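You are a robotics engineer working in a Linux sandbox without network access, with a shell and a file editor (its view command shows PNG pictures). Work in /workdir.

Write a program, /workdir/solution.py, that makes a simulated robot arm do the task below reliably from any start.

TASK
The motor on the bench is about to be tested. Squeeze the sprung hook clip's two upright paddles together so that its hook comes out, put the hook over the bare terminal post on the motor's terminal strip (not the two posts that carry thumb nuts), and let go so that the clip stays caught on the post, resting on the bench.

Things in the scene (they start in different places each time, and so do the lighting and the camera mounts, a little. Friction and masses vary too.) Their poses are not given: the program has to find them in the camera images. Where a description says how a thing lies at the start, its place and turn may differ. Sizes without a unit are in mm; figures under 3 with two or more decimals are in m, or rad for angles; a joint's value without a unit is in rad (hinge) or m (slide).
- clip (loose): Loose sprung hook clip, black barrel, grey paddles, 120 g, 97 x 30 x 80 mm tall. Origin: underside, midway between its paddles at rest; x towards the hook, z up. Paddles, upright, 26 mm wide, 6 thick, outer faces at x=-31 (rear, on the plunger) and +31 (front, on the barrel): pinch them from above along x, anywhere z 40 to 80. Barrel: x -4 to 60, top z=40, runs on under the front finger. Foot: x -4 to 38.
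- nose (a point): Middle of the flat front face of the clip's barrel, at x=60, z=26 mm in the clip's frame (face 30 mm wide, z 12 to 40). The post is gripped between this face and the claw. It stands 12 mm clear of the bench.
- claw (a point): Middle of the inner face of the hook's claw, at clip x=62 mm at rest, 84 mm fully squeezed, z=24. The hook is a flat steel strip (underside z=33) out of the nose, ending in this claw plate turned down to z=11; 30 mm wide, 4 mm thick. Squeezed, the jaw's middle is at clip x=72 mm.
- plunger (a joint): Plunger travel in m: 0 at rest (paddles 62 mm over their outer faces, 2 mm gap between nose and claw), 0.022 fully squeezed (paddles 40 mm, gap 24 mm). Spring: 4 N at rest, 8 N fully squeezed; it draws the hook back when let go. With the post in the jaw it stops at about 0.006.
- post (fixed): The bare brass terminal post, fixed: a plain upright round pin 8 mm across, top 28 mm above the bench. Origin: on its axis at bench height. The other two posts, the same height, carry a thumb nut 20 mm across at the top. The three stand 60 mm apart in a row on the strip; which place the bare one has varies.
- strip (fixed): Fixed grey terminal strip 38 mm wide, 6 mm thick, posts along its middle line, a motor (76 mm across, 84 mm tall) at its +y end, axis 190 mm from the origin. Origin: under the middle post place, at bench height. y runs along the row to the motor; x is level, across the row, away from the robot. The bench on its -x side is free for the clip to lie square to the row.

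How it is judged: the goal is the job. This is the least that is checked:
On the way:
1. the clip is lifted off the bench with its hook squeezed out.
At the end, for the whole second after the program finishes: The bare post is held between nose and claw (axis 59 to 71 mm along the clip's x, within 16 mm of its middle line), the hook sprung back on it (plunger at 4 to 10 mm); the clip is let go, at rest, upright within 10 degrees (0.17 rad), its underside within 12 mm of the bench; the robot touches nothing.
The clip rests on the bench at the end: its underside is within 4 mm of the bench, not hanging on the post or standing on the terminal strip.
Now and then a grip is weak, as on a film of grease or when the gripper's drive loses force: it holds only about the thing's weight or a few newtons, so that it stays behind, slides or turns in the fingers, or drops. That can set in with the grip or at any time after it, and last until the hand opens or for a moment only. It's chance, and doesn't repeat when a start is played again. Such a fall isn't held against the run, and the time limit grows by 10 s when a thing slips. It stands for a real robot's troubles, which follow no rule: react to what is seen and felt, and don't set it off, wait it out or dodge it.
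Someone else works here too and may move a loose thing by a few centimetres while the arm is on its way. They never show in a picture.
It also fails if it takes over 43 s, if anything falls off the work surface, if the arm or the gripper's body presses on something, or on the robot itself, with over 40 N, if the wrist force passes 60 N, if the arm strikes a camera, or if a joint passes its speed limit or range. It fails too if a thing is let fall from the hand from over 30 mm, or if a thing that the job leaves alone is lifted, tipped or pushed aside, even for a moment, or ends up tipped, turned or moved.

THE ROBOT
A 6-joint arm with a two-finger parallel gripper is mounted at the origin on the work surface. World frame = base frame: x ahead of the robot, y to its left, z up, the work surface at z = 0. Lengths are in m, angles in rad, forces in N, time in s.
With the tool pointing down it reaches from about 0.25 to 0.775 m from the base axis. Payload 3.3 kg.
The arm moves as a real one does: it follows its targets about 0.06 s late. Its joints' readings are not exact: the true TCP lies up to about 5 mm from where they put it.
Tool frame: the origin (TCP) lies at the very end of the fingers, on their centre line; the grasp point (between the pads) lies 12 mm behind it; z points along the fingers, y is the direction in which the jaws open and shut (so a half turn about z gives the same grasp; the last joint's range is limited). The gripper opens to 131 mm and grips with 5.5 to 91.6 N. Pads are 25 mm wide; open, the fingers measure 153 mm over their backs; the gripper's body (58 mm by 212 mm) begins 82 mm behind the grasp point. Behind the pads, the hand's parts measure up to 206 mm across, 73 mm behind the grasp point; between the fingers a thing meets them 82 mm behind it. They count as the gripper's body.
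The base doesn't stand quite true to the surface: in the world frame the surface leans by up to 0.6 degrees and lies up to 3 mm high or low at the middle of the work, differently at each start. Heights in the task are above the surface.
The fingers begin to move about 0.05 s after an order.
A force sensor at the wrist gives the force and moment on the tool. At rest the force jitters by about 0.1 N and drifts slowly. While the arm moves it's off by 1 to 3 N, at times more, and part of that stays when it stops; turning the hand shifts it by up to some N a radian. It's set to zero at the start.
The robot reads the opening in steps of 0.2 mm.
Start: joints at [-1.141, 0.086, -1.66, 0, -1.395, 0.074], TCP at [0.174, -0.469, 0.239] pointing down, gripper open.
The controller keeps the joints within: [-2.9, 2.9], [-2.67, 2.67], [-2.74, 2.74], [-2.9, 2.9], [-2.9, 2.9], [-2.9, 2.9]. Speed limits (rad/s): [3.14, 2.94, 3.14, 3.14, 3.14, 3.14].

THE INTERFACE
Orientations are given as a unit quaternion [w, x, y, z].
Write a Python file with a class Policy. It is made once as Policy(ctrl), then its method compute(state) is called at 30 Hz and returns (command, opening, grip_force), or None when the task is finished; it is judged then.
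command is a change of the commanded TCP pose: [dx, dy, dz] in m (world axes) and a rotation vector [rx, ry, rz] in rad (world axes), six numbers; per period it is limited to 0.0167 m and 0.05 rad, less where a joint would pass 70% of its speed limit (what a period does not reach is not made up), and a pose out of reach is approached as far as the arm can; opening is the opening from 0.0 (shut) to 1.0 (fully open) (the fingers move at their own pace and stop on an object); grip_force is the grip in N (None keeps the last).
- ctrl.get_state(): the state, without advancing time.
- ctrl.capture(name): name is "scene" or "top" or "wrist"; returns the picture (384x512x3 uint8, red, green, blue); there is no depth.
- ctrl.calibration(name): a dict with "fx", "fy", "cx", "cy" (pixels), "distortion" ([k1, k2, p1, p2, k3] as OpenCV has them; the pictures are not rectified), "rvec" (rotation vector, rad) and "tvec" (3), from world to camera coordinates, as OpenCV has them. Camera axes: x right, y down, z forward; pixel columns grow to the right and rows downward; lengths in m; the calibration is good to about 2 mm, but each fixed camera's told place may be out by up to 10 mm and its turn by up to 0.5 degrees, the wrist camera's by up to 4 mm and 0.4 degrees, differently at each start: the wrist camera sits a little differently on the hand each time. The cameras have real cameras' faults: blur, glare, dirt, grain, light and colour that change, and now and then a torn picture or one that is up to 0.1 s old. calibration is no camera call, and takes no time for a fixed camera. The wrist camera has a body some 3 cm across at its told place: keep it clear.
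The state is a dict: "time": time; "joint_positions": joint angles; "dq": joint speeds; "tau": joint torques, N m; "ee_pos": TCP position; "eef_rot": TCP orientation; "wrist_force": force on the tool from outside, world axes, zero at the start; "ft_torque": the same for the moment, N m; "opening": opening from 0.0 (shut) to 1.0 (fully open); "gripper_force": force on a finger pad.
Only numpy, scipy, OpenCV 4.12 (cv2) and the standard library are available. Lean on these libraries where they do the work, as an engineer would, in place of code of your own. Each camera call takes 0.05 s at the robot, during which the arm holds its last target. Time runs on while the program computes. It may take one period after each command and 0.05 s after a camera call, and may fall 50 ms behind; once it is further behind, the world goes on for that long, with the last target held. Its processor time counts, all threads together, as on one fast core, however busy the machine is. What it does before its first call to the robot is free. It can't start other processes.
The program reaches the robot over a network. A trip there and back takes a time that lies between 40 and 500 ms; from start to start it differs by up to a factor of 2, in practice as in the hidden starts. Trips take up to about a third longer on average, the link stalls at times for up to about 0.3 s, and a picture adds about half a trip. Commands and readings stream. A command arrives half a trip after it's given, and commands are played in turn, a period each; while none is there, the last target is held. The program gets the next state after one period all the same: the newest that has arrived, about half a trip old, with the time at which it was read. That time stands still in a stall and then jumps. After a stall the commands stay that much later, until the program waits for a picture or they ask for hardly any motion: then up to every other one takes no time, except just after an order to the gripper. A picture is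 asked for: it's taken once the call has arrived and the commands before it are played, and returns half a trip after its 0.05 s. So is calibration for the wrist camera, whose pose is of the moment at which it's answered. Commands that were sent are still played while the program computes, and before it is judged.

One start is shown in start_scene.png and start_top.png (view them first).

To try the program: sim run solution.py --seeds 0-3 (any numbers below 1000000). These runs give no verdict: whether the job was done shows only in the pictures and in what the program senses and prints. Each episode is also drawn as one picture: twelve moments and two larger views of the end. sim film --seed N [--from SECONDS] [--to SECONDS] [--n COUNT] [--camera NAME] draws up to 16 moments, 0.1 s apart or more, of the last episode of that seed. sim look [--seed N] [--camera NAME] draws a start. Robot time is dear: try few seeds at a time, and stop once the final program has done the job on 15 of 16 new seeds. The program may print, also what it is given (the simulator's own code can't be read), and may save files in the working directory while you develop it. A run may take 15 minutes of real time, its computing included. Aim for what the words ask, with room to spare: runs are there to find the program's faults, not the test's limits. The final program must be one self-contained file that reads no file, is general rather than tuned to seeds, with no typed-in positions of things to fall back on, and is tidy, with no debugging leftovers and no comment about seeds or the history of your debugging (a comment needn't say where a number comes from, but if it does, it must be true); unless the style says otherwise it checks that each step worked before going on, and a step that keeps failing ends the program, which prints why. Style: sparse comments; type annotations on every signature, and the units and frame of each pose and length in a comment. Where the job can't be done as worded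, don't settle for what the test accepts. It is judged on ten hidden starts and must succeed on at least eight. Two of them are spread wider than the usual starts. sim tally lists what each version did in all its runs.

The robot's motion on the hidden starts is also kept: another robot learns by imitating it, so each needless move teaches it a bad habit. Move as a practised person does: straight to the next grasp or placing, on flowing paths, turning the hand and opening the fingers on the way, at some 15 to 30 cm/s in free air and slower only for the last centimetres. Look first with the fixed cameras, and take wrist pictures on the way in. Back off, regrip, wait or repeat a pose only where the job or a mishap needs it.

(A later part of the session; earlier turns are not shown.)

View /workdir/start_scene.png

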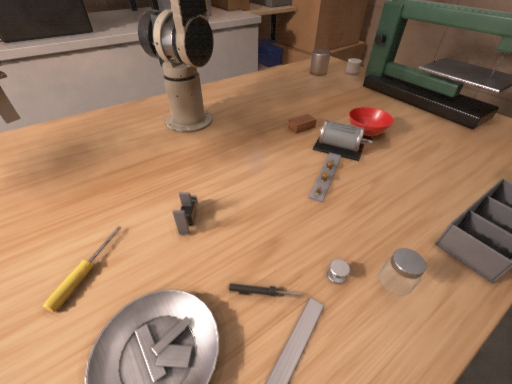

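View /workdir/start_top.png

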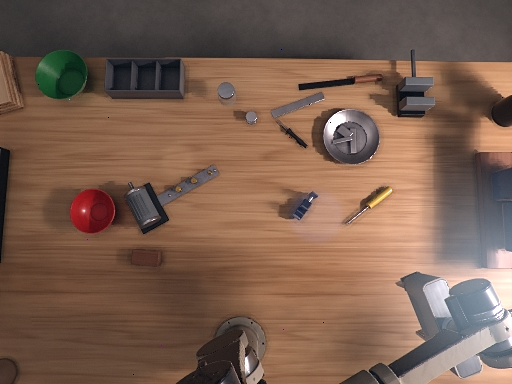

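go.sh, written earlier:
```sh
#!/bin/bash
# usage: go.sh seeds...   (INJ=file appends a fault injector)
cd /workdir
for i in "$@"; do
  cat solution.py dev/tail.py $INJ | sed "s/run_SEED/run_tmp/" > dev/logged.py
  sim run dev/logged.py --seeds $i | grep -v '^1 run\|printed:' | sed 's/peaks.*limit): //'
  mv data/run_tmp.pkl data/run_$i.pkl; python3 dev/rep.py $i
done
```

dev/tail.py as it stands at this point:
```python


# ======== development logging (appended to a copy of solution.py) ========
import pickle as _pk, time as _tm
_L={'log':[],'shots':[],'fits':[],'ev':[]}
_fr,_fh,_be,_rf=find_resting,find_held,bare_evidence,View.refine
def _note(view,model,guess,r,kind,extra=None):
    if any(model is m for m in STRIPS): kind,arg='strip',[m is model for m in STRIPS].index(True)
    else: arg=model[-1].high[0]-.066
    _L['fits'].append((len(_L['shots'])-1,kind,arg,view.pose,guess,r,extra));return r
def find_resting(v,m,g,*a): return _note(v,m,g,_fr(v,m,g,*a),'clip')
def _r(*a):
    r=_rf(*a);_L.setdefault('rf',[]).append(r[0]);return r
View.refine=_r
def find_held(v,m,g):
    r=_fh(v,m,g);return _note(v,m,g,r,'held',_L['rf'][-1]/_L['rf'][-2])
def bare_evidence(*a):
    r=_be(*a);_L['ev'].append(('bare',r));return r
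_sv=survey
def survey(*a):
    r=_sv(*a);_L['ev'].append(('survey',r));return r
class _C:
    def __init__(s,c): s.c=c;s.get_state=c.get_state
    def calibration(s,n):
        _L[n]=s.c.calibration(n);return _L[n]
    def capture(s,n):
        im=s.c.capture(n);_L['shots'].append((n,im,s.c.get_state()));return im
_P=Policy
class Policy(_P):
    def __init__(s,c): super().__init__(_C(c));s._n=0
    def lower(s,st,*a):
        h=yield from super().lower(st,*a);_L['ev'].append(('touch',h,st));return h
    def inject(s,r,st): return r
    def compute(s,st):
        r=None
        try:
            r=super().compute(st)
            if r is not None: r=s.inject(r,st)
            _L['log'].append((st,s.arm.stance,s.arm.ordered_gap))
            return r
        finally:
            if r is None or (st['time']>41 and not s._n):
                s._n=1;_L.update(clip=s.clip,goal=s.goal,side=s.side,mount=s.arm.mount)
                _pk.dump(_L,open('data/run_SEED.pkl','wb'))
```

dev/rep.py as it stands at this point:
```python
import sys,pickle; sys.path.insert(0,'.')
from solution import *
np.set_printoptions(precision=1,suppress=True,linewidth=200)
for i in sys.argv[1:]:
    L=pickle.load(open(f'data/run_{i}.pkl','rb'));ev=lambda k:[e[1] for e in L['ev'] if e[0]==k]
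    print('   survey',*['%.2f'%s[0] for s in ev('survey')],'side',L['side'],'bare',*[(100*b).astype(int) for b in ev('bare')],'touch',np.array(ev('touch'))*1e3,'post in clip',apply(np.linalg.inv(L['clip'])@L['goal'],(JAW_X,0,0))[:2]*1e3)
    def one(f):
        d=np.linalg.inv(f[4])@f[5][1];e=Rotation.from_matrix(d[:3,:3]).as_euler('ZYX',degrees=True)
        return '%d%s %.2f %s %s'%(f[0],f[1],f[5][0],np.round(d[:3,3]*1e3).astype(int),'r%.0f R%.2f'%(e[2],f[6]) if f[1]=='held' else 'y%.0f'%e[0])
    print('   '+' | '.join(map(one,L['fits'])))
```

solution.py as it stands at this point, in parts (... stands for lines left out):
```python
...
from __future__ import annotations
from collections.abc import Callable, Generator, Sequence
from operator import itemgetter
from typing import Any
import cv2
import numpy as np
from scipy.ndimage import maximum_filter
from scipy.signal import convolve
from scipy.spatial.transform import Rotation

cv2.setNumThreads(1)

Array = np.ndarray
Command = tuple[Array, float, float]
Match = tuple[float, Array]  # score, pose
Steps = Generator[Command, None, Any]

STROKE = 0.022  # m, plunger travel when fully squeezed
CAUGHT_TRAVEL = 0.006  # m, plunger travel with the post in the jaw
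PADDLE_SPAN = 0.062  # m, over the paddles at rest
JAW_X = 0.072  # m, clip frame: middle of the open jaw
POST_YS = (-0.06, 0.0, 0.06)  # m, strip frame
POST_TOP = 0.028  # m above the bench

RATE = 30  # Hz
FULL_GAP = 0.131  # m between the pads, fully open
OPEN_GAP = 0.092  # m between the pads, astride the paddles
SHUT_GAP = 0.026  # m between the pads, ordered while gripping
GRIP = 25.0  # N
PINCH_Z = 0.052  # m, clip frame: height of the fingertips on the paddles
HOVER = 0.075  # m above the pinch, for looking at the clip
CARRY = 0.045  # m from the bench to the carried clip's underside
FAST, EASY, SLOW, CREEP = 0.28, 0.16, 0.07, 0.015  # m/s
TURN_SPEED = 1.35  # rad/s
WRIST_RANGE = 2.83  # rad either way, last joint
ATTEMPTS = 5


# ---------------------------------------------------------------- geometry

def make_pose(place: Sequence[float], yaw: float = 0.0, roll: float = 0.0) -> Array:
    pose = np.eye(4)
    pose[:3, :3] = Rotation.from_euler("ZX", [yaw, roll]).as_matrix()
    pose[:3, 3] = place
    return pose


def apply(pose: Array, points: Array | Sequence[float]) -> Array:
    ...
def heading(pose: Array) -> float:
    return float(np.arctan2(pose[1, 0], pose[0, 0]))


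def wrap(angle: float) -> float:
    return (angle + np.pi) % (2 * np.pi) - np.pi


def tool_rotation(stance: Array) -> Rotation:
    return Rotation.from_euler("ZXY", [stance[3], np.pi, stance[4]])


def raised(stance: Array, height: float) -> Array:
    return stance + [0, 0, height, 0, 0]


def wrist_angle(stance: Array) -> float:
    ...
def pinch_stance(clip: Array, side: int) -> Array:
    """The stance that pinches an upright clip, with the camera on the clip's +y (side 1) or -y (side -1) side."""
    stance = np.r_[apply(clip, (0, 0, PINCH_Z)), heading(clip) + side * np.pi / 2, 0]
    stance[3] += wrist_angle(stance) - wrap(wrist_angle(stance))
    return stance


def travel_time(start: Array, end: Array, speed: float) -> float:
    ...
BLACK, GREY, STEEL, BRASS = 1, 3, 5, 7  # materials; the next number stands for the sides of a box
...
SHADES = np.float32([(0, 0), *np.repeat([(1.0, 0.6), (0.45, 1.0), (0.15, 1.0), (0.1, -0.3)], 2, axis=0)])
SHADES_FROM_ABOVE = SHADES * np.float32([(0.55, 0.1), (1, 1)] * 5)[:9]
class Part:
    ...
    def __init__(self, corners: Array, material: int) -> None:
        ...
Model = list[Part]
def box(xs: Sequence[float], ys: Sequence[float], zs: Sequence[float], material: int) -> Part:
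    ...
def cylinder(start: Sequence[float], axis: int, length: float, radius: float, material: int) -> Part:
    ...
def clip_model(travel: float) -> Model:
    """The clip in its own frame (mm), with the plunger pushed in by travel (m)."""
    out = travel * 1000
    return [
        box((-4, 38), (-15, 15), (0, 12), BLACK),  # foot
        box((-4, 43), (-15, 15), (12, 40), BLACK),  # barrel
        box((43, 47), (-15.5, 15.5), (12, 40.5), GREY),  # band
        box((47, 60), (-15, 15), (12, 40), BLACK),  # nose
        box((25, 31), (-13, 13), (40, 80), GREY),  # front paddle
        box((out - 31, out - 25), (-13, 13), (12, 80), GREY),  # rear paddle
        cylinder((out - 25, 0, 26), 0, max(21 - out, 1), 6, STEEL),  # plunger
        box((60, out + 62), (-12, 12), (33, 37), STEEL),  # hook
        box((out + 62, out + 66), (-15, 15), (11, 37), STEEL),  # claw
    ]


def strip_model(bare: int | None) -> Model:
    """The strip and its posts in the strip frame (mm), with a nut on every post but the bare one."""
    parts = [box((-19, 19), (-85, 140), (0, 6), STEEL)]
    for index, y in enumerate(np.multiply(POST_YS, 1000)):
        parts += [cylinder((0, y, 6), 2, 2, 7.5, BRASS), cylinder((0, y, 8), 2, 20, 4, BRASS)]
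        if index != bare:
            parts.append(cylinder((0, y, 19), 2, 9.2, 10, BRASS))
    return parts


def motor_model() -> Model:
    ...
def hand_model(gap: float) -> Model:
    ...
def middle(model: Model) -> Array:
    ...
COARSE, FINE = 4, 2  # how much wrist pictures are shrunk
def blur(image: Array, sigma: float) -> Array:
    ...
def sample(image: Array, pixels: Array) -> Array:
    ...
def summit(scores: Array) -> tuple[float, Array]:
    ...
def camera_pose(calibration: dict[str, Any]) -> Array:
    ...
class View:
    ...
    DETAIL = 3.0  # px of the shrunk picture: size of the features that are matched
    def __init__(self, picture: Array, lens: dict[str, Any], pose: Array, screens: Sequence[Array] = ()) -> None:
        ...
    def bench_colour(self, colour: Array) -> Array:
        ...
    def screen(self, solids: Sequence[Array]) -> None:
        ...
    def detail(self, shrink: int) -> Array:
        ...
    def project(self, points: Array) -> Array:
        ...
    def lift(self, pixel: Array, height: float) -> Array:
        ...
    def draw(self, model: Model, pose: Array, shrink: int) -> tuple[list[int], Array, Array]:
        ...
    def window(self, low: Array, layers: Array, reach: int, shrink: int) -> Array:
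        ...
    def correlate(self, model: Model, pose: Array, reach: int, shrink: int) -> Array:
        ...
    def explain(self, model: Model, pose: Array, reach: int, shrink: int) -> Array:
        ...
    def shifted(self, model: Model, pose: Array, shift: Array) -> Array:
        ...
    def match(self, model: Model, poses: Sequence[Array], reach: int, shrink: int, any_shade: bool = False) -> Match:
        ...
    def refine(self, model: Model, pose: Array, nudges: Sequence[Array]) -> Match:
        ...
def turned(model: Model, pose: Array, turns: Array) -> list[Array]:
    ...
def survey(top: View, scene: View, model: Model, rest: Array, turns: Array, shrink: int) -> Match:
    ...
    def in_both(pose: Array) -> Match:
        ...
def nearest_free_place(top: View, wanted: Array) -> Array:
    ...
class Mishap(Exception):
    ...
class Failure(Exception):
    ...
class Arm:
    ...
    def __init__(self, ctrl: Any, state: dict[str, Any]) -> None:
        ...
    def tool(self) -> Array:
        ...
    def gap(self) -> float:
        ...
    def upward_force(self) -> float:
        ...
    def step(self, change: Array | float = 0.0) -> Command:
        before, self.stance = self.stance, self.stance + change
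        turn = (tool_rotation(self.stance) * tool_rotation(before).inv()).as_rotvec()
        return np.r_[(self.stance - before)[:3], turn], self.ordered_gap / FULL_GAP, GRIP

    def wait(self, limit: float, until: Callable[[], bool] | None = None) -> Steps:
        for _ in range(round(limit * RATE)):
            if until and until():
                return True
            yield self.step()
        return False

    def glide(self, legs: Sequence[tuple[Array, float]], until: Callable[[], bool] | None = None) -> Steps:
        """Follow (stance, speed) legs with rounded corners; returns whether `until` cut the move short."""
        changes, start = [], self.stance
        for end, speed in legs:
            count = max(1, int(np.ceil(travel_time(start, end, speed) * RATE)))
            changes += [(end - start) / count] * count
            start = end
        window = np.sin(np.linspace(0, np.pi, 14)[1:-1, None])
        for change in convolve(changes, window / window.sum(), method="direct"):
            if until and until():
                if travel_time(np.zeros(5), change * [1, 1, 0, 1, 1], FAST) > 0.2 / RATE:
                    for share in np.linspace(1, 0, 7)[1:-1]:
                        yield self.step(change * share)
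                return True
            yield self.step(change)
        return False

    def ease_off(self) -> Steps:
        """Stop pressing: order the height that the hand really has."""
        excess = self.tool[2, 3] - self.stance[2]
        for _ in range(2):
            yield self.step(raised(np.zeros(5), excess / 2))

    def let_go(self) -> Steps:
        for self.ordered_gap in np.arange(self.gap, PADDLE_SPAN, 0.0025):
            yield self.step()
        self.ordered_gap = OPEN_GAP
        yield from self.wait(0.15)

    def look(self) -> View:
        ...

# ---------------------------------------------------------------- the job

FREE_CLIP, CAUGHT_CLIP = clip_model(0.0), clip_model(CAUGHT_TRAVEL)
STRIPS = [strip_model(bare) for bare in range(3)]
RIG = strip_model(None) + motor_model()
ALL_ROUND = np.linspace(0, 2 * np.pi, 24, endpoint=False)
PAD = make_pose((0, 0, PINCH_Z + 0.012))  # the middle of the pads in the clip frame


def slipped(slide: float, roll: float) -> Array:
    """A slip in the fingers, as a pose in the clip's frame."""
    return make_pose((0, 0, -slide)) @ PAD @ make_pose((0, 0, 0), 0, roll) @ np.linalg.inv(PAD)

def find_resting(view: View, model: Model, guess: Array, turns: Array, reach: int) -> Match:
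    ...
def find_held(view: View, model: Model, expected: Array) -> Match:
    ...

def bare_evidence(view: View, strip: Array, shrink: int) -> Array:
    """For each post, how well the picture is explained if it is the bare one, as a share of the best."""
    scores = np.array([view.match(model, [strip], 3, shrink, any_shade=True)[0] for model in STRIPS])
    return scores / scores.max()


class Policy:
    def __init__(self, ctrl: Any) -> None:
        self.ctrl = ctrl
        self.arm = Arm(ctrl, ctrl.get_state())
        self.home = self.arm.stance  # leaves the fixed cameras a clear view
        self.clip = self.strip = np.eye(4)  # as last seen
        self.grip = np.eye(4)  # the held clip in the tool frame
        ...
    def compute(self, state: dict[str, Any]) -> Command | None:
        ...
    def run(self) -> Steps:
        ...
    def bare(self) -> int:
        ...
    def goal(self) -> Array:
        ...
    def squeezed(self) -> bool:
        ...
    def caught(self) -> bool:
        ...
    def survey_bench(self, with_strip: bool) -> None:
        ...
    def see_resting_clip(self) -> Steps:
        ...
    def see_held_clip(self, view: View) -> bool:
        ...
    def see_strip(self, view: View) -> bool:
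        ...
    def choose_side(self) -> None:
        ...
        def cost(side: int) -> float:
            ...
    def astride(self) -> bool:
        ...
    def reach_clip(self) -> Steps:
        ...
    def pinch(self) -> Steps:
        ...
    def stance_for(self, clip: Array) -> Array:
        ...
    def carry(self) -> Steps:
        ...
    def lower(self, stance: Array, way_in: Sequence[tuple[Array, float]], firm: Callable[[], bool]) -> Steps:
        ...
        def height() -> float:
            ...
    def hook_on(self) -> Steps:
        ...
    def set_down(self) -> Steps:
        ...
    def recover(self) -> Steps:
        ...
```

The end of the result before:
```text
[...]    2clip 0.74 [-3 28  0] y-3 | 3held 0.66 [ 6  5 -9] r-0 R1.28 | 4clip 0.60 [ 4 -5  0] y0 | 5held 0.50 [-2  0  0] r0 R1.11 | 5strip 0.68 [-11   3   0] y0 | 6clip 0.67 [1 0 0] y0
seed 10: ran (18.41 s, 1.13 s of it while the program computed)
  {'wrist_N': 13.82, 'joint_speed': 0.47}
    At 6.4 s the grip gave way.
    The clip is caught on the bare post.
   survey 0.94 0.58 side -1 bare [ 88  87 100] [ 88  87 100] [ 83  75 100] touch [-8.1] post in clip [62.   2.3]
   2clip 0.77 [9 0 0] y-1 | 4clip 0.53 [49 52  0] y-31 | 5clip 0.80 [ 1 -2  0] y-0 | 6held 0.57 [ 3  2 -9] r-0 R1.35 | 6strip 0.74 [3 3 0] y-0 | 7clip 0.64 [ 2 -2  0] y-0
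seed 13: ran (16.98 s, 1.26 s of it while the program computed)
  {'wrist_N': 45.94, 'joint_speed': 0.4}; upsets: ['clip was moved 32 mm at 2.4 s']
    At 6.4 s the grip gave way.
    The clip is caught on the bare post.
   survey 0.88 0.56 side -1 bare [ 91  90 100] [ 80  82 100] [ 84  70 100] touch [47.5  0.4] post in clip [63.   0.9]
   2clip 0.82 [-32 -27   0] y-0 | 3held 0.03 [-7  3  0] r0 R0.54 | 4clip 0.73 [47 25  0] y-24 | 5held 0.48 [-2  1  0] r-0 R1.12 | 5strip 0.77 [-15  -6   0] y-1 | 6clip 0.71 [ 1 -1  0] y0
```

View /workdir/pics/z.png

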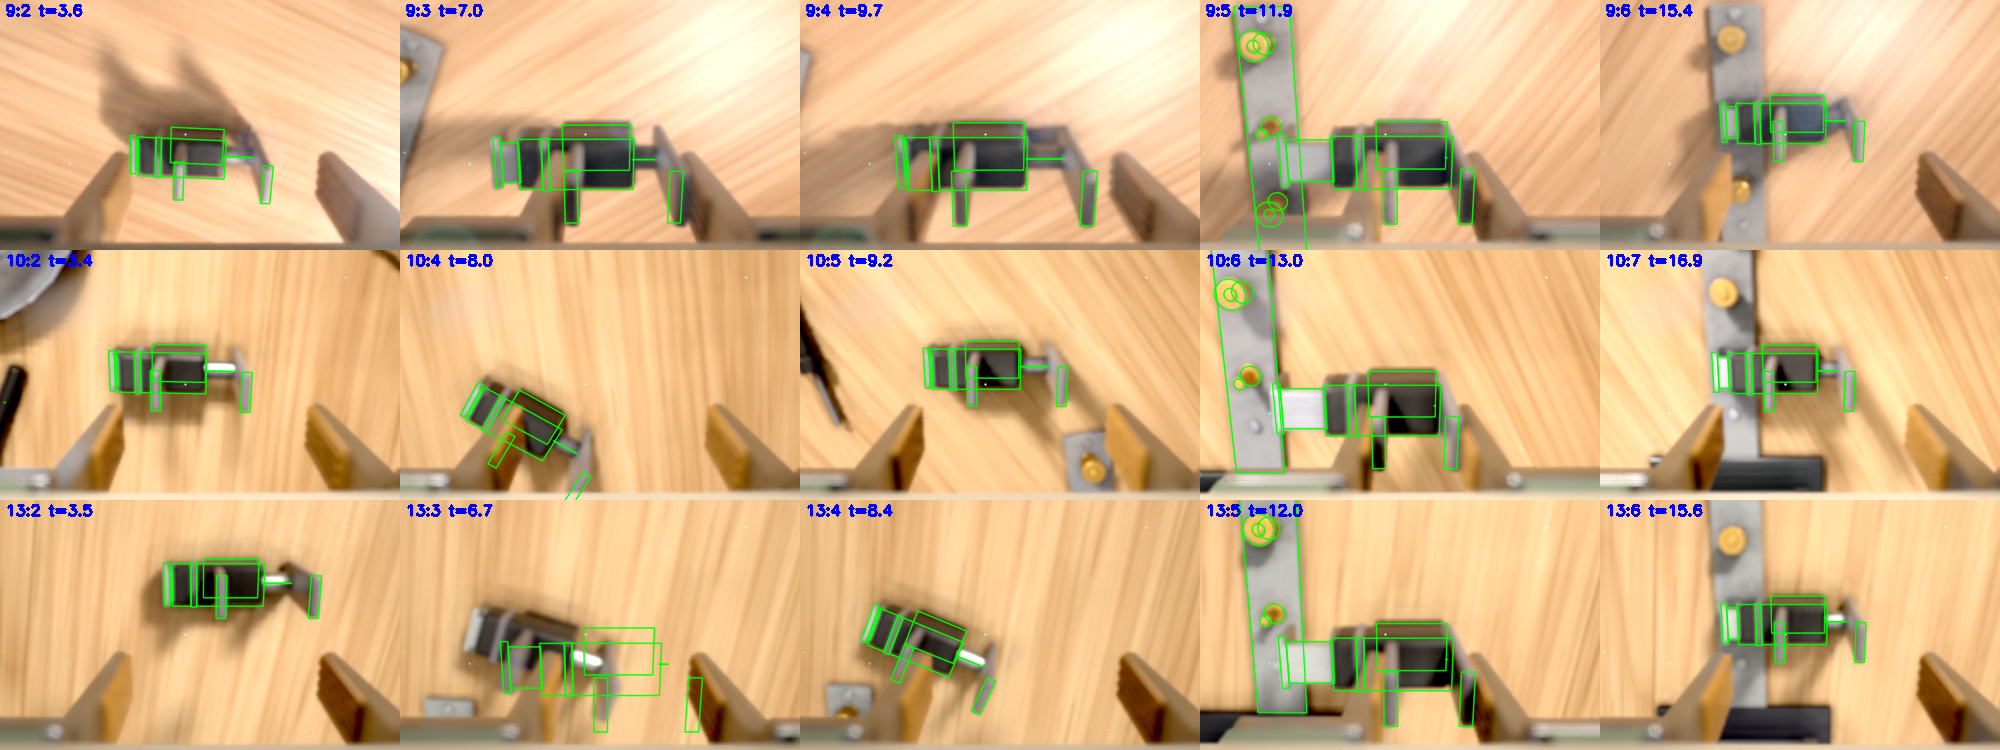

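```bash
cd /workdir; cat > dev/pk.py <<'E'
import sys,pickle,numpy as np
np.set_printoptions(precision=1,suppress=True,linewidth=200)
for i in sys.argv[1:]:
    L=pickle.load(open(f'data/run_{i}.pkl','rb'))['log'];k=np.argmax([np.linalg.norm(s['wrist_force']) for s,_,_ in L]);print(i)
    for s,p,o in L[k-12:k+7:2]: print('%.2f'%s['time'],p[:3]*1e3,'z %.1f'%(s['ee_pos'][2]*1e3),s['wrist_force'],'%.0f %.1f %.1f'%(o*1e3,s['opening']*131,s['gripper_force']))
E
python3 dev/pk.py 9 13
cat > dev/dims.py <<'E'
import sys,pickle; sys.path[:0]=['.']
from solution import *
D=[]
for i in (0,4,5,6,7,8,9,10,13):
    L=pickle.load(open(f'data/run_{i}.pkl','rb'))
    for f in L['fits']:
        if f[1]=='strip' or f[5][0]<.2: continue
        n,im,st=L['shots'][f[0]];tool=f[3]@np.linalg.inv(L['mount'])
        v=View(im,L['wrist'],f[3],[apply(tool,p.corners) for p in hand_model(st['opening']*.131)])
        D.append((v,f[2],f[5][1] if f[1]=='clip' else v.refine(clip_model(f[2]),f[4],[])[1],f[1],i))
P=dict(w=15,x0=-4,x1=60,b0=43,b1=47,pw=13,pt=80,r0=-31,r1=-25,f0=25,f1=31,hw=12,c1=66,rr=6,rb=12,fw=15,ht=37)
def model(t,w,x0,x1,b0,b1,pw,pt,r0,r1,f0,f1,hw,c1,rr,rb,fw,ht):
    o=t*1e3
    return [box((-4,38),(-fw,fw),(0,12),BLACK),box((x0,b0),(-w,w),(12,40),BLACK),box((b0,b1),(-15.5,15.5),(12,40.5),GREY),box((b1,x1),(-w,w),(12,40),BLACK),box((f0,f1),(-pw,pw),(40,pt),GREY),box((o+r0,o+r1),(-pw,pw),(rb,pt),GREY),cylinder((o-25,0,26),0,max(21-o,1),rr,STEEL),box((x1,o+62),(-hw,hw),(33,ht),STEEL),box((o+62,o+c1),(-15,15),(11,ht),STEEL)]
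def sc(P): return np.mean([np.log(v.match(model(t,**P),[p],3,FINE,True)[0]) for v,t,p,_,_ in D])
def zs(P):
    for kind in ('clip','held'):
        Z=np.arange(-15,10,1.5);print(kind,[(i,float(Z[np.argmax([v.match(model(t,**P),[p@make_pose((0,0,z/1e3))],7,FINE,True)[0] for z in Z])])) for v,t,p,k,i in D if k==kind])
zs(P);b=sc(P);print(b)
for it in range(2):
  for k in P:
    if k=='pt':continue
    for d in (.5,-.5):
        while True:
            Q={**P,k:P[k]+d*(4 if k=='rb' else 1)};s=sc(Q)
            if s<b+.001:break
            P,b=Q,s
print(b,P);zs(P)
E
OMP_NUM_THREADS=1 python3 dev/dims.py
```

```text
9
13.55 [510.5 148.   49.7] z 54.5 [-0.1  0.3 -1.3] 26 39.2 24.9
13.62 [510.5 148.   48.7] z 53.4 [-0.1  0.1 -1.3] 26 39.2 24.9
13.62 [510.5 148.   47.7] z 53.4 [-0.1  0.1 -1.3] 26 39.2 24.9
13.76 [510.5 148.   52.3] z 52.3 [-2.6  0.6 21.7] 26 39.5 25.0
13.81 [510.5 148.   52.3] z 52.2 [-2.3  1.  20.4] 42 39.2 25.1
13.89 [510.5 148.   52.3] z 52.0 [-5.2  1.4 34. ] 47 39.5 25.1
13.96 [510.5 148.   52.3] z 51.9 [-6.8  1.  39.2] 52 39.5 25.1
14.03 [510.5 148.   52.3] z 52.0 [-3.6 -0.2 15.4] 57 39.2 25.1
14.07 [510.5 148.   52.3] z 52.0 [-0.6 -0.1  5.8] 62 40.1 6.9
14.16 [510.5 148.   52.3] z 52.0 [-1.5 -0.8  5. ] 92 44.8 6.0
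13
13.51 [495.  204.   47.9] z 53.6 [ 0.  -0.2 -0.9] 26 39.2 24.9
13.51 [495.  204.   46.9] z 53.6 [ 0.  -0.2 -0.9] 26 39.2 24.9
13.77 [495.  204.   53.1] z 53.1 [-1.7 -1.5 21.2] 26 39.5 24.9
13.83 [495.  204.   53.1] z 53.1 [-2.1 -2.2 19.9] 42 39.5 24.7
13.90 [495.  204.   53.1] z 52.9 [-2.5 -2.4 26. ] 47 39.5 25.0
13.97 [495.  204.   53.1] z 52.7 [-4.3 -4.3 39.2] 52 39.5 25.1
14.03 [495.  204.   53.1] z 52.6 [-6.6 -4.7 46.7] 57 39.5 25.1
14.09 [495.  204.   53.1] z 52.5 [-6.5 -4.1 41.2] 62 39.5 25.1
14.17 [495.  204.   53.1] z 52.7 [-1.7 -0.3  5.6] 92 39.2 25.0
14.23 [495.  204.   53.1] z 52.7 [-0.8  0.  -1.5] 92 40.6 7.4
clip [(0, -9.0), (0, 0.0), (4, -4.5), (4, -4.5), (5, -10.5), (5, -6.0), (6, 1.5), (6, 1.5), (7, -3.0), (7, 0.0), (8, -6.0), (8, -6.0), (9, -6.0), (9, -4.5), (9, -7.5), (10, -6.0), (10, -3.0), (10, -4.5), (10, -1.5), (13, -3.0), (13, -4.5), (13, -4.5)]
held [(0, 3.0), (4, -4.5), (5, -7.5), (6, -1.5), (7, -4.5), (8, -3.0), (9, -7.5), (9, -4.5), (10, -6.0), (13, -7.5)]
7.045406013995284
7.341948846308174 {'w': 13.5, 'x0': -3.5, 'x1': 58.5, 'b0': 42.5, 'b1': 47.5, 'pw': 12.5, 'pt': 80, 'r0': -30.5, 'r1': -26.0, 'f0': 25.5, 'f1': 30.5, 'hw': 11.5, 'c1': 66, 'rr': 5.5, 'rb': 12, 'fw': 13.0, 'ht': 38.5}
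clip [(0, -4.5), (0, 0.0), (4, -4.5), (4, -3.0), (5, -4.5), (5, -1.5), (6, 4.5), (6, 1.5), (7, 1.5), (7, 6.0), (8, -4.5), (8, 0.0), (9, -4.5), (9, -1.5), (9, -1.5), (10, -1.5), (10, 0.0), (10, -6.0), (10, 1.5), (13, 0.0), (13, 0.0), (13, 1.5)]
held [(0, -1.5), (4, -4.5), (5, -4.5), (6, 3.0), (7, 3.0), (8, 0.0), (9, -1.5), (9, 0.0), (10, 0.0), (13, 0.0)]
```

```bash
cd /workdir; python3 - <<'E'
exec(open('dev/ed.py').read())
cut('    """The clip in its own frame (mm)','\n\ndef strip_model','''    """The clip in its own frame (mm), with the plunger pushed in by travel (m).

    Faces are the size that they look in pictures, a little under the true size.
    """
    out = travel * 1000
    return [
        box((-4, 38), (-13, 13), (0, 12), BLACK),  # foot
        box((-3.5, 42.5), (-13.5, 13.5), (12, 40), BLACK),  # barrel
        box((42.5, 47.5), (-15.5, 15.5), (12, 40.5), GREY),  # band
        box((47.5, 58.5), (-13.5, 13.5), (12, 40), BLACK),  # nose
        box((25.5, 30.5), (-12.5, 12.5), (40, 80), GREY),  # front paddle
        box((out - 30.5, out - 26), (-12.5, 12.5), (12, 80), GREY),  # rear paddle
        cylinder((out - 25, 0, 26), 0, max(21 - out, 1), 5.5, STEEL),  # plunger
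        box((58.5, out + 62), (-11.5, 11.5), (33, 38), STEEL),  # hook
        box((out + 62, out + 66), (-15, 15), (11, 38), STEEL),  # claw
    ]
''')
rep('GRIP = 25.0','GRIP = 18.0')
rep('0.28, 0.16, 0.07, 0.015','0.28, 0.16, 0.07, 0.012')
rep('''    stance[3] += wrist_angle(stance) - wrap(wrist_angle(stance))
''','''    stance[3] += wrist_angle(stance) - np.clip(wrap(wrist_angle(stance)), -WRIST_RANGE, WRIST_RANGE)
''')
rep('''    def ease_off(self) -> Steps:
''','''    def touch_down(self, stance: Array, way_in: Sequence[Leg], abort: Callable[[], bool]) -> Steps:
        """Come down on a stance until contact is felt; returns the height above it (m) at which the hand stopped."""
        unloaded = self.upward_force

        def height() -> float:
            return self.tool[2, 3] - stance[2]

        def stop() -> bool:
            return abort() or self.upward_force - unloaded > (7 if height() > 0.006 else 3)

        if not (yield from self.glide([*way_in, (raised(stance, 0.006), SLOW), (raised(stance, 0.003), CREEP)], stop)):
            for _ in range(4 * RATE):
                if stop() or height() < -0.022:
                    break
                lead = self.tool[2, 3] - self.stance[2]  # kept short, so that a late reading cannot mean a hard push
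                yield self.step(raised(np.zeros(5), -np.clip(0.003 - lead, 0, CREEP / RATE)))
        stopped_at = height()
        yield from self.ease_off()
        return stopped_at

    def ease_off(self) -> Steps:
''')
rep('legs: Sequence[tuple[Array, float]]','legs: Sequence[Leg]')
rep('Follow (stance, speed) legs','Follow the legs')
rep('Match = tuple','Leg = tuple[Array, float]  # stance, speed in m/s\nMatch = tuple')
rep('yield from self.wait(0.15)','yield from self.wait(0.1)')
cut('class Policy:',None,'''def on_bench(pose: Array) -> Array:
    return make_pose([*pose[:2, 3], 0], heading(pose))


class Policy:
    def __init__(self, ctrl: Any) -> None:
        self.ctrl = ctrl
        self.arm = Arm(ctrl, ctrl.get_state())
        self.home = self.arm.stance  # leaves the fixed cameras a clear view
        self.overview: View | None = None  # the top camera's first picture
        self.clip = self.strip = np.eye(4)  # poses, as last known
        self.grip = np.eye(4)  # pose of the held clip in the tool frame
        self.bareness = np.zeros(3)  # evidence for each post
        self.side = 1
        self.lifted = self.caught = False
        self.steps = self.run()

    def compute(self, state: dict[str, Any]) -> Command | None:
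        self.arm.state = state
        if self.squeezed():
            self.clip = on_bench(self.arm.tool @ self.grip)
        try:
            return next(self.steps, None)
        except Failure as failure:
            print(f"Giving up: {failure}.")
            return None

    def run(self) -> Steps:
        self.survey_bench(with_strip=True)
        yield from self.reach_clip()
        for _ in range(ATTEMPTS):
            try:
                if not self.squeezed():
                    yield from self.pinch()
                yield from self.carry()
                yield from self.hook_on()
            except Mishap as mishap:
                print(f"At {self.arm.state['time']:.1f} s {mishap}.")
                yield from self.recover()
            if not self.squeezed():
                yield from self.reach_clip()
                if self.caught:
                    print("The clip is caught on the bare post.")
                    return
        raise Failure(f"the clip is not on the post after {ATTEMPTS} attempts")

    @property
    def bare(self) -> int:
        return int(np.argmax(self.bareness))

    @property
    def goal(self) -> Array:
        """The clip's pose on the bench, square to the row, with the bare post in the middle of its open jaw."""
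        return self.strip @ make_pose((-JAW_X, POST_YS[self.bare], 0))

    def holding(self) -> bool:
        return self.arm.ordered_gap == SHUT_GAP and SHUT_GAP + 0.008 < self.arm.gap < PADDLE_SPAN + 0.004

    def squeezed(self) -> bool:
        return self.holding() and abs(self.arm.gap - (PADDLE_SPAN - STROKE)) < 0.003

    def at_post(self, tolerance: float) -> bool:
        """Whether the bare post is across the hook, and within tolerance (m) of where the shut jaw would hold it."""
        post = apply(np.linalg.inv(self.clip) @ self.goal, (JAW_X, 0, 0))  # clip frame
        return self.lifted and abs(post[0] - CAUGHT_X) < tolerance and abs(post[1]) < 0.014

    # ---- seeing

    def survey_bench(self, with_strip: bool) -> None:
        for _ in range(3):
            top, scene = (View(self.ctrl.capture(name), lens, camera_pose(lens))
                          for name in ("top", "scene") for lens in [self.ctrl.calibration(name)])
            if with_strip:
                score, strip = survey(top, scene, RIG, np.eye(4), np.linspace(-1.5, 1.5, 21), 2)
                if score < 0.5:
                    continue
                _, self.strip = top.match(RIG, turned(RIG, strip, np.linspace(-0.02, 0.02, 3)), 3, 1)
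                _, from_side = scene.match(RIG, [self.strip], 12, 1)
                self.bareness = bare_evidence(top, self.strip, 1) + bare_evidence(scene, from_side, 1)
                self.overview = top
            score, self.clip = survey(top, scene, FREE_CLIP, np.eye(4), ALL_ROUND, 1)
            if score > 0.3:
                return
        raise Failure("the fixed cameras do not show the clip and the terminal strip")

    def see_resting_clip(self) -> Steps:
        for _ in range(2):
            view = yield from self.arm.look()
            model = CAUGHT_CLIP if self.at_post(0.025) else FREE_CLIP
            score, pose = find_resting(view, model, on_bench(self.clip), ALL_ROUND, 27)
            if score > 0.22:
                self.clip = pose
                if self.at_post(0.025):
                    self.check_catch(view)
                return True
        return False

    def check_catch(self, view: View) -> None:
        """Tell a clip whose hook is held out by the post from one that lies beside it or is perched on it."""
        cases = [(CAUGHT_CLIP, self.clip), (FREE_CLIP, self.clip), (FREE_CLIP, self.clip @ PERCHED)]
        scores, poses = zip(*(view.match(model, [pose], 6, FINE, any_shade=True) for model, pose in cases))
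        best = int(np.argmax(scores))
        self.clip = poses[best]
        self.caught = best == 0 and self.at_post(0.007)

    def see_held_clip(self, view: View) -> bool:
        model = clip_model(PADDLE_SPAN - self.arm.gap)
        score, pose = find_held(view, model, self.arm.tool @ self.grip)
        if score < 0.12:
            return False
        self.grip = np.linalg.inv(self.arm.tool) @ pose
        view.screen([apply(pose, part.corners) for part in model])
        return True

    def see_strip(self, view: View) -> bool:
        score, pose = find_resting(view, STRIPS[self.bare], self.strip, np.linspace(-0.03, 0.03, 3), 9)
        if score < 0.15:
            return False
        self.strip = pose
        self.bareness += bare_evidence(view, pose, FINE)
        return True

    # ---- acting

    def choose_side(self) -> None:
        """Take the clip the way round that needs least turning and keeps the last joint off its stops."""
        def cost(side: int) -> float:
            pick, place = pinch_stance(self.clip, side), pinch_stance(self.goal, side)
            strain = [max(abs(wrist_angle(stance)) - WRIST_RANGE + 0.1, 0) for stance in (pick, place)]
            return abs(pick[3] - self.arm.stance[3]) + abs(place[3] - pick[3]) + 100 * strain[0] + 200 * strain[1]

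        self.side = min((1, -1), key=cost)

    def astride(self) -> bool:
        """Whether the fingers are already down on either side of the paddles."""
        offset = self.arm.stance - pinch_stance(self.clip, self.side)
        return np.hypot(*offset[:2]) < 0.018 and offset[2] < 0.025 and abs(offset[3]) < 0.3

    def reach_clip(self) -> Steps:
        """Bring the open hand over the clip and find it with the wrist camera."""
        arm, misses = self.arm, 0
        arm.ordered_gap = OPEN_GAP
        self.choose_side()
        for _ in range(5):
            hover = raised(pinch_stance(self.clip, self.side), HOVER)
            rise = hover[2] - arm.stance[2]
            if not self.astride():
                yield from arm.glide([(raised(arm.stance, max(rise - 0.02, 0)), EASY), (hover, FAST)])
            elif self.at_post(0.025):
                yield from arm.glide([(raised(arm.stance, rise) * [1, 1, 1, 1, 0], EASY)])
            if (yield from self.see_resting_clip()):
                self.choose_side()
                offset = pinch_stance(self.clip, self.side) - arm.stance
                if self.caught or (np.hypot(*offset[:2]) < 0.06 and abs(offset[3]) < 0.8):
                    return
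            elif (misses := misses + 1) < 3:
                yield from arm.glide([(raised(arm.stance, 0.06), EASY), (self.home, FAST)])
                self.survey_bench(with_strip=False)
                self.choose_side()
            else:
                break
        raise Failure("the wrist camera does not find the clip")

    def pinch(self) -> Steps:
        arm = self.arm
        stance, unloaded = pinch_stance(self.clip, self.side), arm.upward_force
        way_in = [] if self.astride() else [(raised(stance, 0.055), EASY), (raised(stance, 0.015), 0.12)]
        if (yield from arm.glide([*way_in, (stance, SLOW)], lambda: arm.upward_force - unloaded > 10)):
            yield from arm.ease_off()
            yield from arm.glide([(raised(arm.stance, 0.05), EASY)])
            raise Mishap("the fingers met something on the way down")
        upright = make_pose(stance[:3], stance[3] - self.side * np.pi / 2) @ make_pose((-STROKE / 2, 0, -PINCH_Z))
        self.grip = np.linalg.inv(tool_pose(stance)) @ upright
        arm.ordered_gap = SHUT_GAP
        if not (yield from arm.wait(1.5, lambda: self.squeezed() and arm.state["gripper_force"] > 0.6 * GRIP)):
            yield from arm.let_go()
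            raise Mishap("the paddles did not squeeze shut")

    def stance_for(self, clip: Array) -> Array:
        """The stance that stands the held clip upright with its jaw where the given pose has it."""
        stance = pinch_stance(clip, self.side)
        lean = np.arctan2(self.grip[0, 2], -self.grip[2, 2])
        stance[4] = lean if abs(lean) > 0.07 else 0.0
        jaw = (JAW_X, 0, 0.024)  # clip frame
        stance[:3] += apply(clip, jaw) - apply(tool_pose(stance) @ self.grip, jaw)
        return stance

    def carry(self) -> Steps:
        """Stop just short of the post, where one picture shows both it and the hook, and measure both."""
        arm = self.arm
        for _ in range(3):
            bare = self.bare
            short = (-0.04, -0.025, CARRY) if self.side > 0 else (-0.055, 0, CARRY)  # goal frame
            stance = self.stance_for(self.goal @ make_pose(short))
            lift = raised(arm.stance, max(stance[2] - arm.stance[2], 0))
            if (yield from arm.glide([(lift, EASY), (stance, FAST)], lambda: not self.squeezed())):
                raise Mishap("the grip gave way")
            self.lifted = True
            view = yield from arm.look()
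            if not self.squeezed():
                raise Mishap("the grip gave way")
            if not self.see_held_clip(view):
                raise Mishap("the clip does not show where the hand should hold it")
            if self.see_strip(view) and bare == self.bare:
                return
        yield from self.set_down()
        raise Failure("the wrist camera does not show the bare post")

    def hook_on(self) -> Steps:
        stance = self.stance_for(self.goal)
        height = yield from self.arm.touch_down(stance, [(raised(stance, 0.033), EASY)], lambda: not self.squeezed())
        if height > 0.009:
            raise Mishap("the clip stopped short of the bench" if self.squeezed() else "the grip gave way")
        yield from self.arm.let_go()
        self.clip = self.goal @ make_pose((JAW_X - CAUGHT_X, 0, 0))

    def set_down(self) -> Steps:
        """Stand the held clip on the nearest free patch of bench and let go."""
        place = on_bench(self.arm.tool @ self.grip)
        centre = apply(place, (0.02, 0, 0))
        place[:3, 3] += nearest_free_place(self.overview, centre) - centre
        stance = self.stance_for(place)
        above = raised(stance, max(self.arm.stance[2] - stance[2], 0.006))
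        yield from self.arm.touch_down(stance, [(above, EASY)], lambda: not self.holding())
        if self.holding():
            yield from self.arm.let_go()
            self.clip = place

    def recover(self) -> Steps:
        """After a mishap, end up with the clip either firmly held or on the bench and out of the hand."""
        arm = self.arm
        if self.holding():
            view = yield from arm.look()
            if self.holding() and not (self.see_held_clip(view) and self.squeezed()):
                yield from self.set_down()
        if arm.ordered_gap == SHUT_GAP and not self.holding() and arm.stance[2] < PINCH_Z + 0.04:
            yield from arm.glide([(raised(arm.stance, PINCH_Z + 0.05 - arm.stance[2]), EASY)])  # clear, then open
''')
rep('''def tool_rotation(stance: Array) -> Rotation:
    return Rotation.from_euler("ZXY", [stance[3], np.pi, stance[4]])
''','''def tool_pose(stance: Array) -> Array:
    return make_pose(stance[:3], stance[3], np.pi, stance[4])
''')
rep('turn = (tool_rotation(self.stance) * tool_rotation(before).inv()).as_rotvec()','turn = Rotation.from_matrix(tool_pose(self.stance)[:3, :3] @ tool_pose(before)[:3, :3].T).as_rotvec()')
rep('roll: float = 0.0) -> Array:','roll: float = 0.0, pitch: float = 0.0) -> Array:')
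rep('"ZX", [yaw, roll]','"ZXY", [yaw, roll, pitch]')
rep('POST_YS =','CAUGHT_X = 0.064  # m, clip frame: axis of the post in the shut jaw\nPOST_YS =')
rep('POST_TOP = 0.028  # m above the bench\n','')
rep('ATTEMPTS = 5','ATTEMPTS = 4')
rep('PAD = make_pose','PERCHED = make_pose((0, 0, 0.001), pitch=-0.25)  # with its nose on top of a post, in the level clip\'s frame\nPAD = make_pose')
rep('''            count = max(1, int(np.ceil(travel_time(start, end, speed) * RATE)))
''','''            count = int(travel_time(start, end, speed) * RATE) + 1
''')
save()
t=open('dev/tail.py').read()
i=t.index('    def lower');j=t.index('    def inject')
t=t[:i]+'''    def check_catch(s,v):
        sc=np.array([v.match(m,[p],6,FINE,True)[0] for m,p in [(CAUGHT_CLIP, s.clip), (FREE_CLIP, s.clip), (FREE_CLIP, s.clip @ PERCHED)]]);_L['ev'].append(('catch',sc/sc.max()));super().check_catch(v)
'''+t[j:]
t=t.replace('_P=Policy','''_td=Arm.touch_down
def _t(s,*a):
    h=yield from _td(s,*a);_L['ev'].append(('touch',h));return h
Arm.touch_down=_t
_P=Policy''')
open('dev/tail.py','w').write(t)
E
sed -i "s/'bare',\*\[(100\*b).astype(int) for b in ev('bare')\]/'bare',[int(100*np.sort(b)[1]) for b in ev('bare')],{int(np.argmax(b)) for b in ev('bare')},'catch',*[(100*b).astype(int) for b in ev('catch')]/" dev/rep.py
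dev/go.sh 11 14 15 16 17 18 19 20 21 22
```

```text
seed 11: ran (14.31 s, 1.05 s of it while the program computed)
  {'wrist_N': 17.46, 'joint_speed': 0.39}
    The clip is caught on the bare post.
   survey 0.85 0.58 side 1 bare [83, 85, 88] {2} catch [100  57  20] touch [-9.1] post in clip [62.5 -3.5]
   2clip 0.80 [ -8 -10   0] y-1 | 3held 0.66 [ 2 -2 -9] r-0 R1.43 | 3strip 0.61 [5 6 0] y-0 | 4clip 0.70 [1 4 0] y0
seed 14: ran (13.14 s, 0.97 s of it while the program computed)
  {'wrist_N': 27.22, 'joint_speed': 0.35}
    The clip is caught on the bare post.
   survey 0.90 0.63 side 1 bare [87, 80, 83] {0} catch [100  62  24] touch [-0.9] post in clip [63.5 -0.3]
   2clip 0.88 [6 1 0] y-1 | 3held 0.71 [1 0 0] r0 R0.99 | 3strip 0.80 [-1 -8  0] y-1 | 4clip 0.76 [0 0 0] y0
seed 15: ran (12.84 s, 1.05 s of it while the program computed)
  {'wrist_N': 20.1, 'joint_speed': 0.61}
    The clip is caught on the bare post.
   survey 0.90 0.62 side -1 bare [86, 87, 87] {2} catch [100  59  15] touch [4.2] post in clip [63.5 -2.4]
   2clip 0.80 [5 0 0] y-3 | 3held 0.61 [ 3 -1  0] r0 R1.00 | 3strip 0.81 [ 1 -1  0] y-2 | 4clip 0.69 [1 2 0] y-0
seed 16: ran (14.22 s, 0.98 s of it while the program computed)
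  {'wrist_N': 17.62, 'joint_speed': 0.37}; upsets: ['clip was moved 20 mm at 2.6 s']
    The clip is caught on the bare post.
   survey 0.85 0.51 side 1 bare [86, 77, 74] {1} catch [100  66  26] touch [-0.8] post in clip [64.6 -1.2]
   2clip 0.72 [-29 -11   0] y0 | 3held 0.66 [0 0 0] r0 R1.04 | 3strip 0.79 [9 5 0] y-1 | 4clip 0.61 [-1  1  0] y0
seed 17: ran (12.77 s, 1.03 s of it while the program computed)
  {'wrist_N': 20.4, 'joint_speed': 0.36}
    The clip is caught on the bare post.
   survey 0.92 0.71 side 1 bare [89, 82, 90] {2} catch [100  77  24] touch [2.4] post in clip [64.7  0.3]
   2clip 0.75 [-11   8   0] y0 | 3held 0.58 [0 0 0] r0 R0.99 | 3strip 0.55 [12 -1  0] y-1 | 4clip 0.60 [-1  1  0] y-1
seed 18: ran (13.07 s, 1.06 s of it while the program computed)
  {'wrist_N': 28.2, 'joint_speed': 0.6}; upsets: ['clip was moved 35 mm at 2.9 s']
    The clip is caught on the bare post.
   survey 0.92 0.68 side -1 bare [89, 91, 76] {1} catch [100  58  21] touch [0.1] post in clip [64.  -1.6]
   2clip 0.79 [ 20 -25   0] y-1 | 3held 0.55 [0 2 0] r0 R1.09 | 3strip 0.71 [-3 -1  0] y-2 | 4clip 0.62 [ 0 -1  0] y3
seed 19: ran (12.22 s, 1.02 s of it while the program computed)
  {'wrist_N': 14.44, 'joint_speed': 0.35}
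    The clip is caught on the bare post.
   survey 0.92 0.61 side -1 bare [87, 90, 73] {1} catch [100  53  25] touch [3.2] post in clip [63.2 -1.8]
   2clip 0.86 [-4 -7  0] y-0 | 3held 0.65 [ 2 -1  0] r0 R1.03 | 3strip 0.75 [ 1 -9  0] y-2 | 4clip 0.62 [1 2 0] y-0
seed 20: ran (12.89 s, 1.05 s of it while the program computed)
  {'wrist_N': 22.13, 'joint_speed': 0.55}; upsets: ['clip was moved 26 mm at 2.3 s']
    The clip is caught on the bare post.
   survey 0.94 0.66 side -1 bare [88, 82, 80] {1} catch [100  61  18] touch [-1.6] post in clip [63.3 -1.8]
   2clip 0.66 [23 26  0] y-3 | 3held 0.60 [0 0 0] r0 R0.97 | 3strip 0.68 [2 9 0] y-0 | 4clip 0.74 [ 1 -1  0] y3
seed 21: ran (13.66 s, 1.13 s of it while the program computed)
  {'wrist_N': 18.02, 'joint_speed': 0.44}
    The clip is caught on the bare post.
   survey 0.88 0.60 side -1 bare [87, 88, 78] {1} catch [100  69  26] touch [-0.7] post in clip [62.  -0.4]
   2clip 0.78 [-8  5  0] y0 | 3held 0.66 [0 0 0] r0 R0.97 | 3strip 0.71 [-12 -14   0] y-1 | 4clip 0.69 [2 0 0] y0
seed 22: ran (13.4 s, 1.16 s of it while the program computed)
  {'wrist_N': 15.16, 'joint_speed': 0.52}
    The clip is caught on the bare post.
   survey 0.90 0.56 side -1 bare [88, 81, 84] {2} catch [100  56  22] touch [-1.] post in clip [60.8  0.1]
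   2clip 0.85 [ 1 -9  0] y-3 | 3held 0.68 [-1  1  0] r0 R1.07 | 3strip 0.76 [3 3 0] y-0 | 4clip 0.72 [3 0 0] y-0
```

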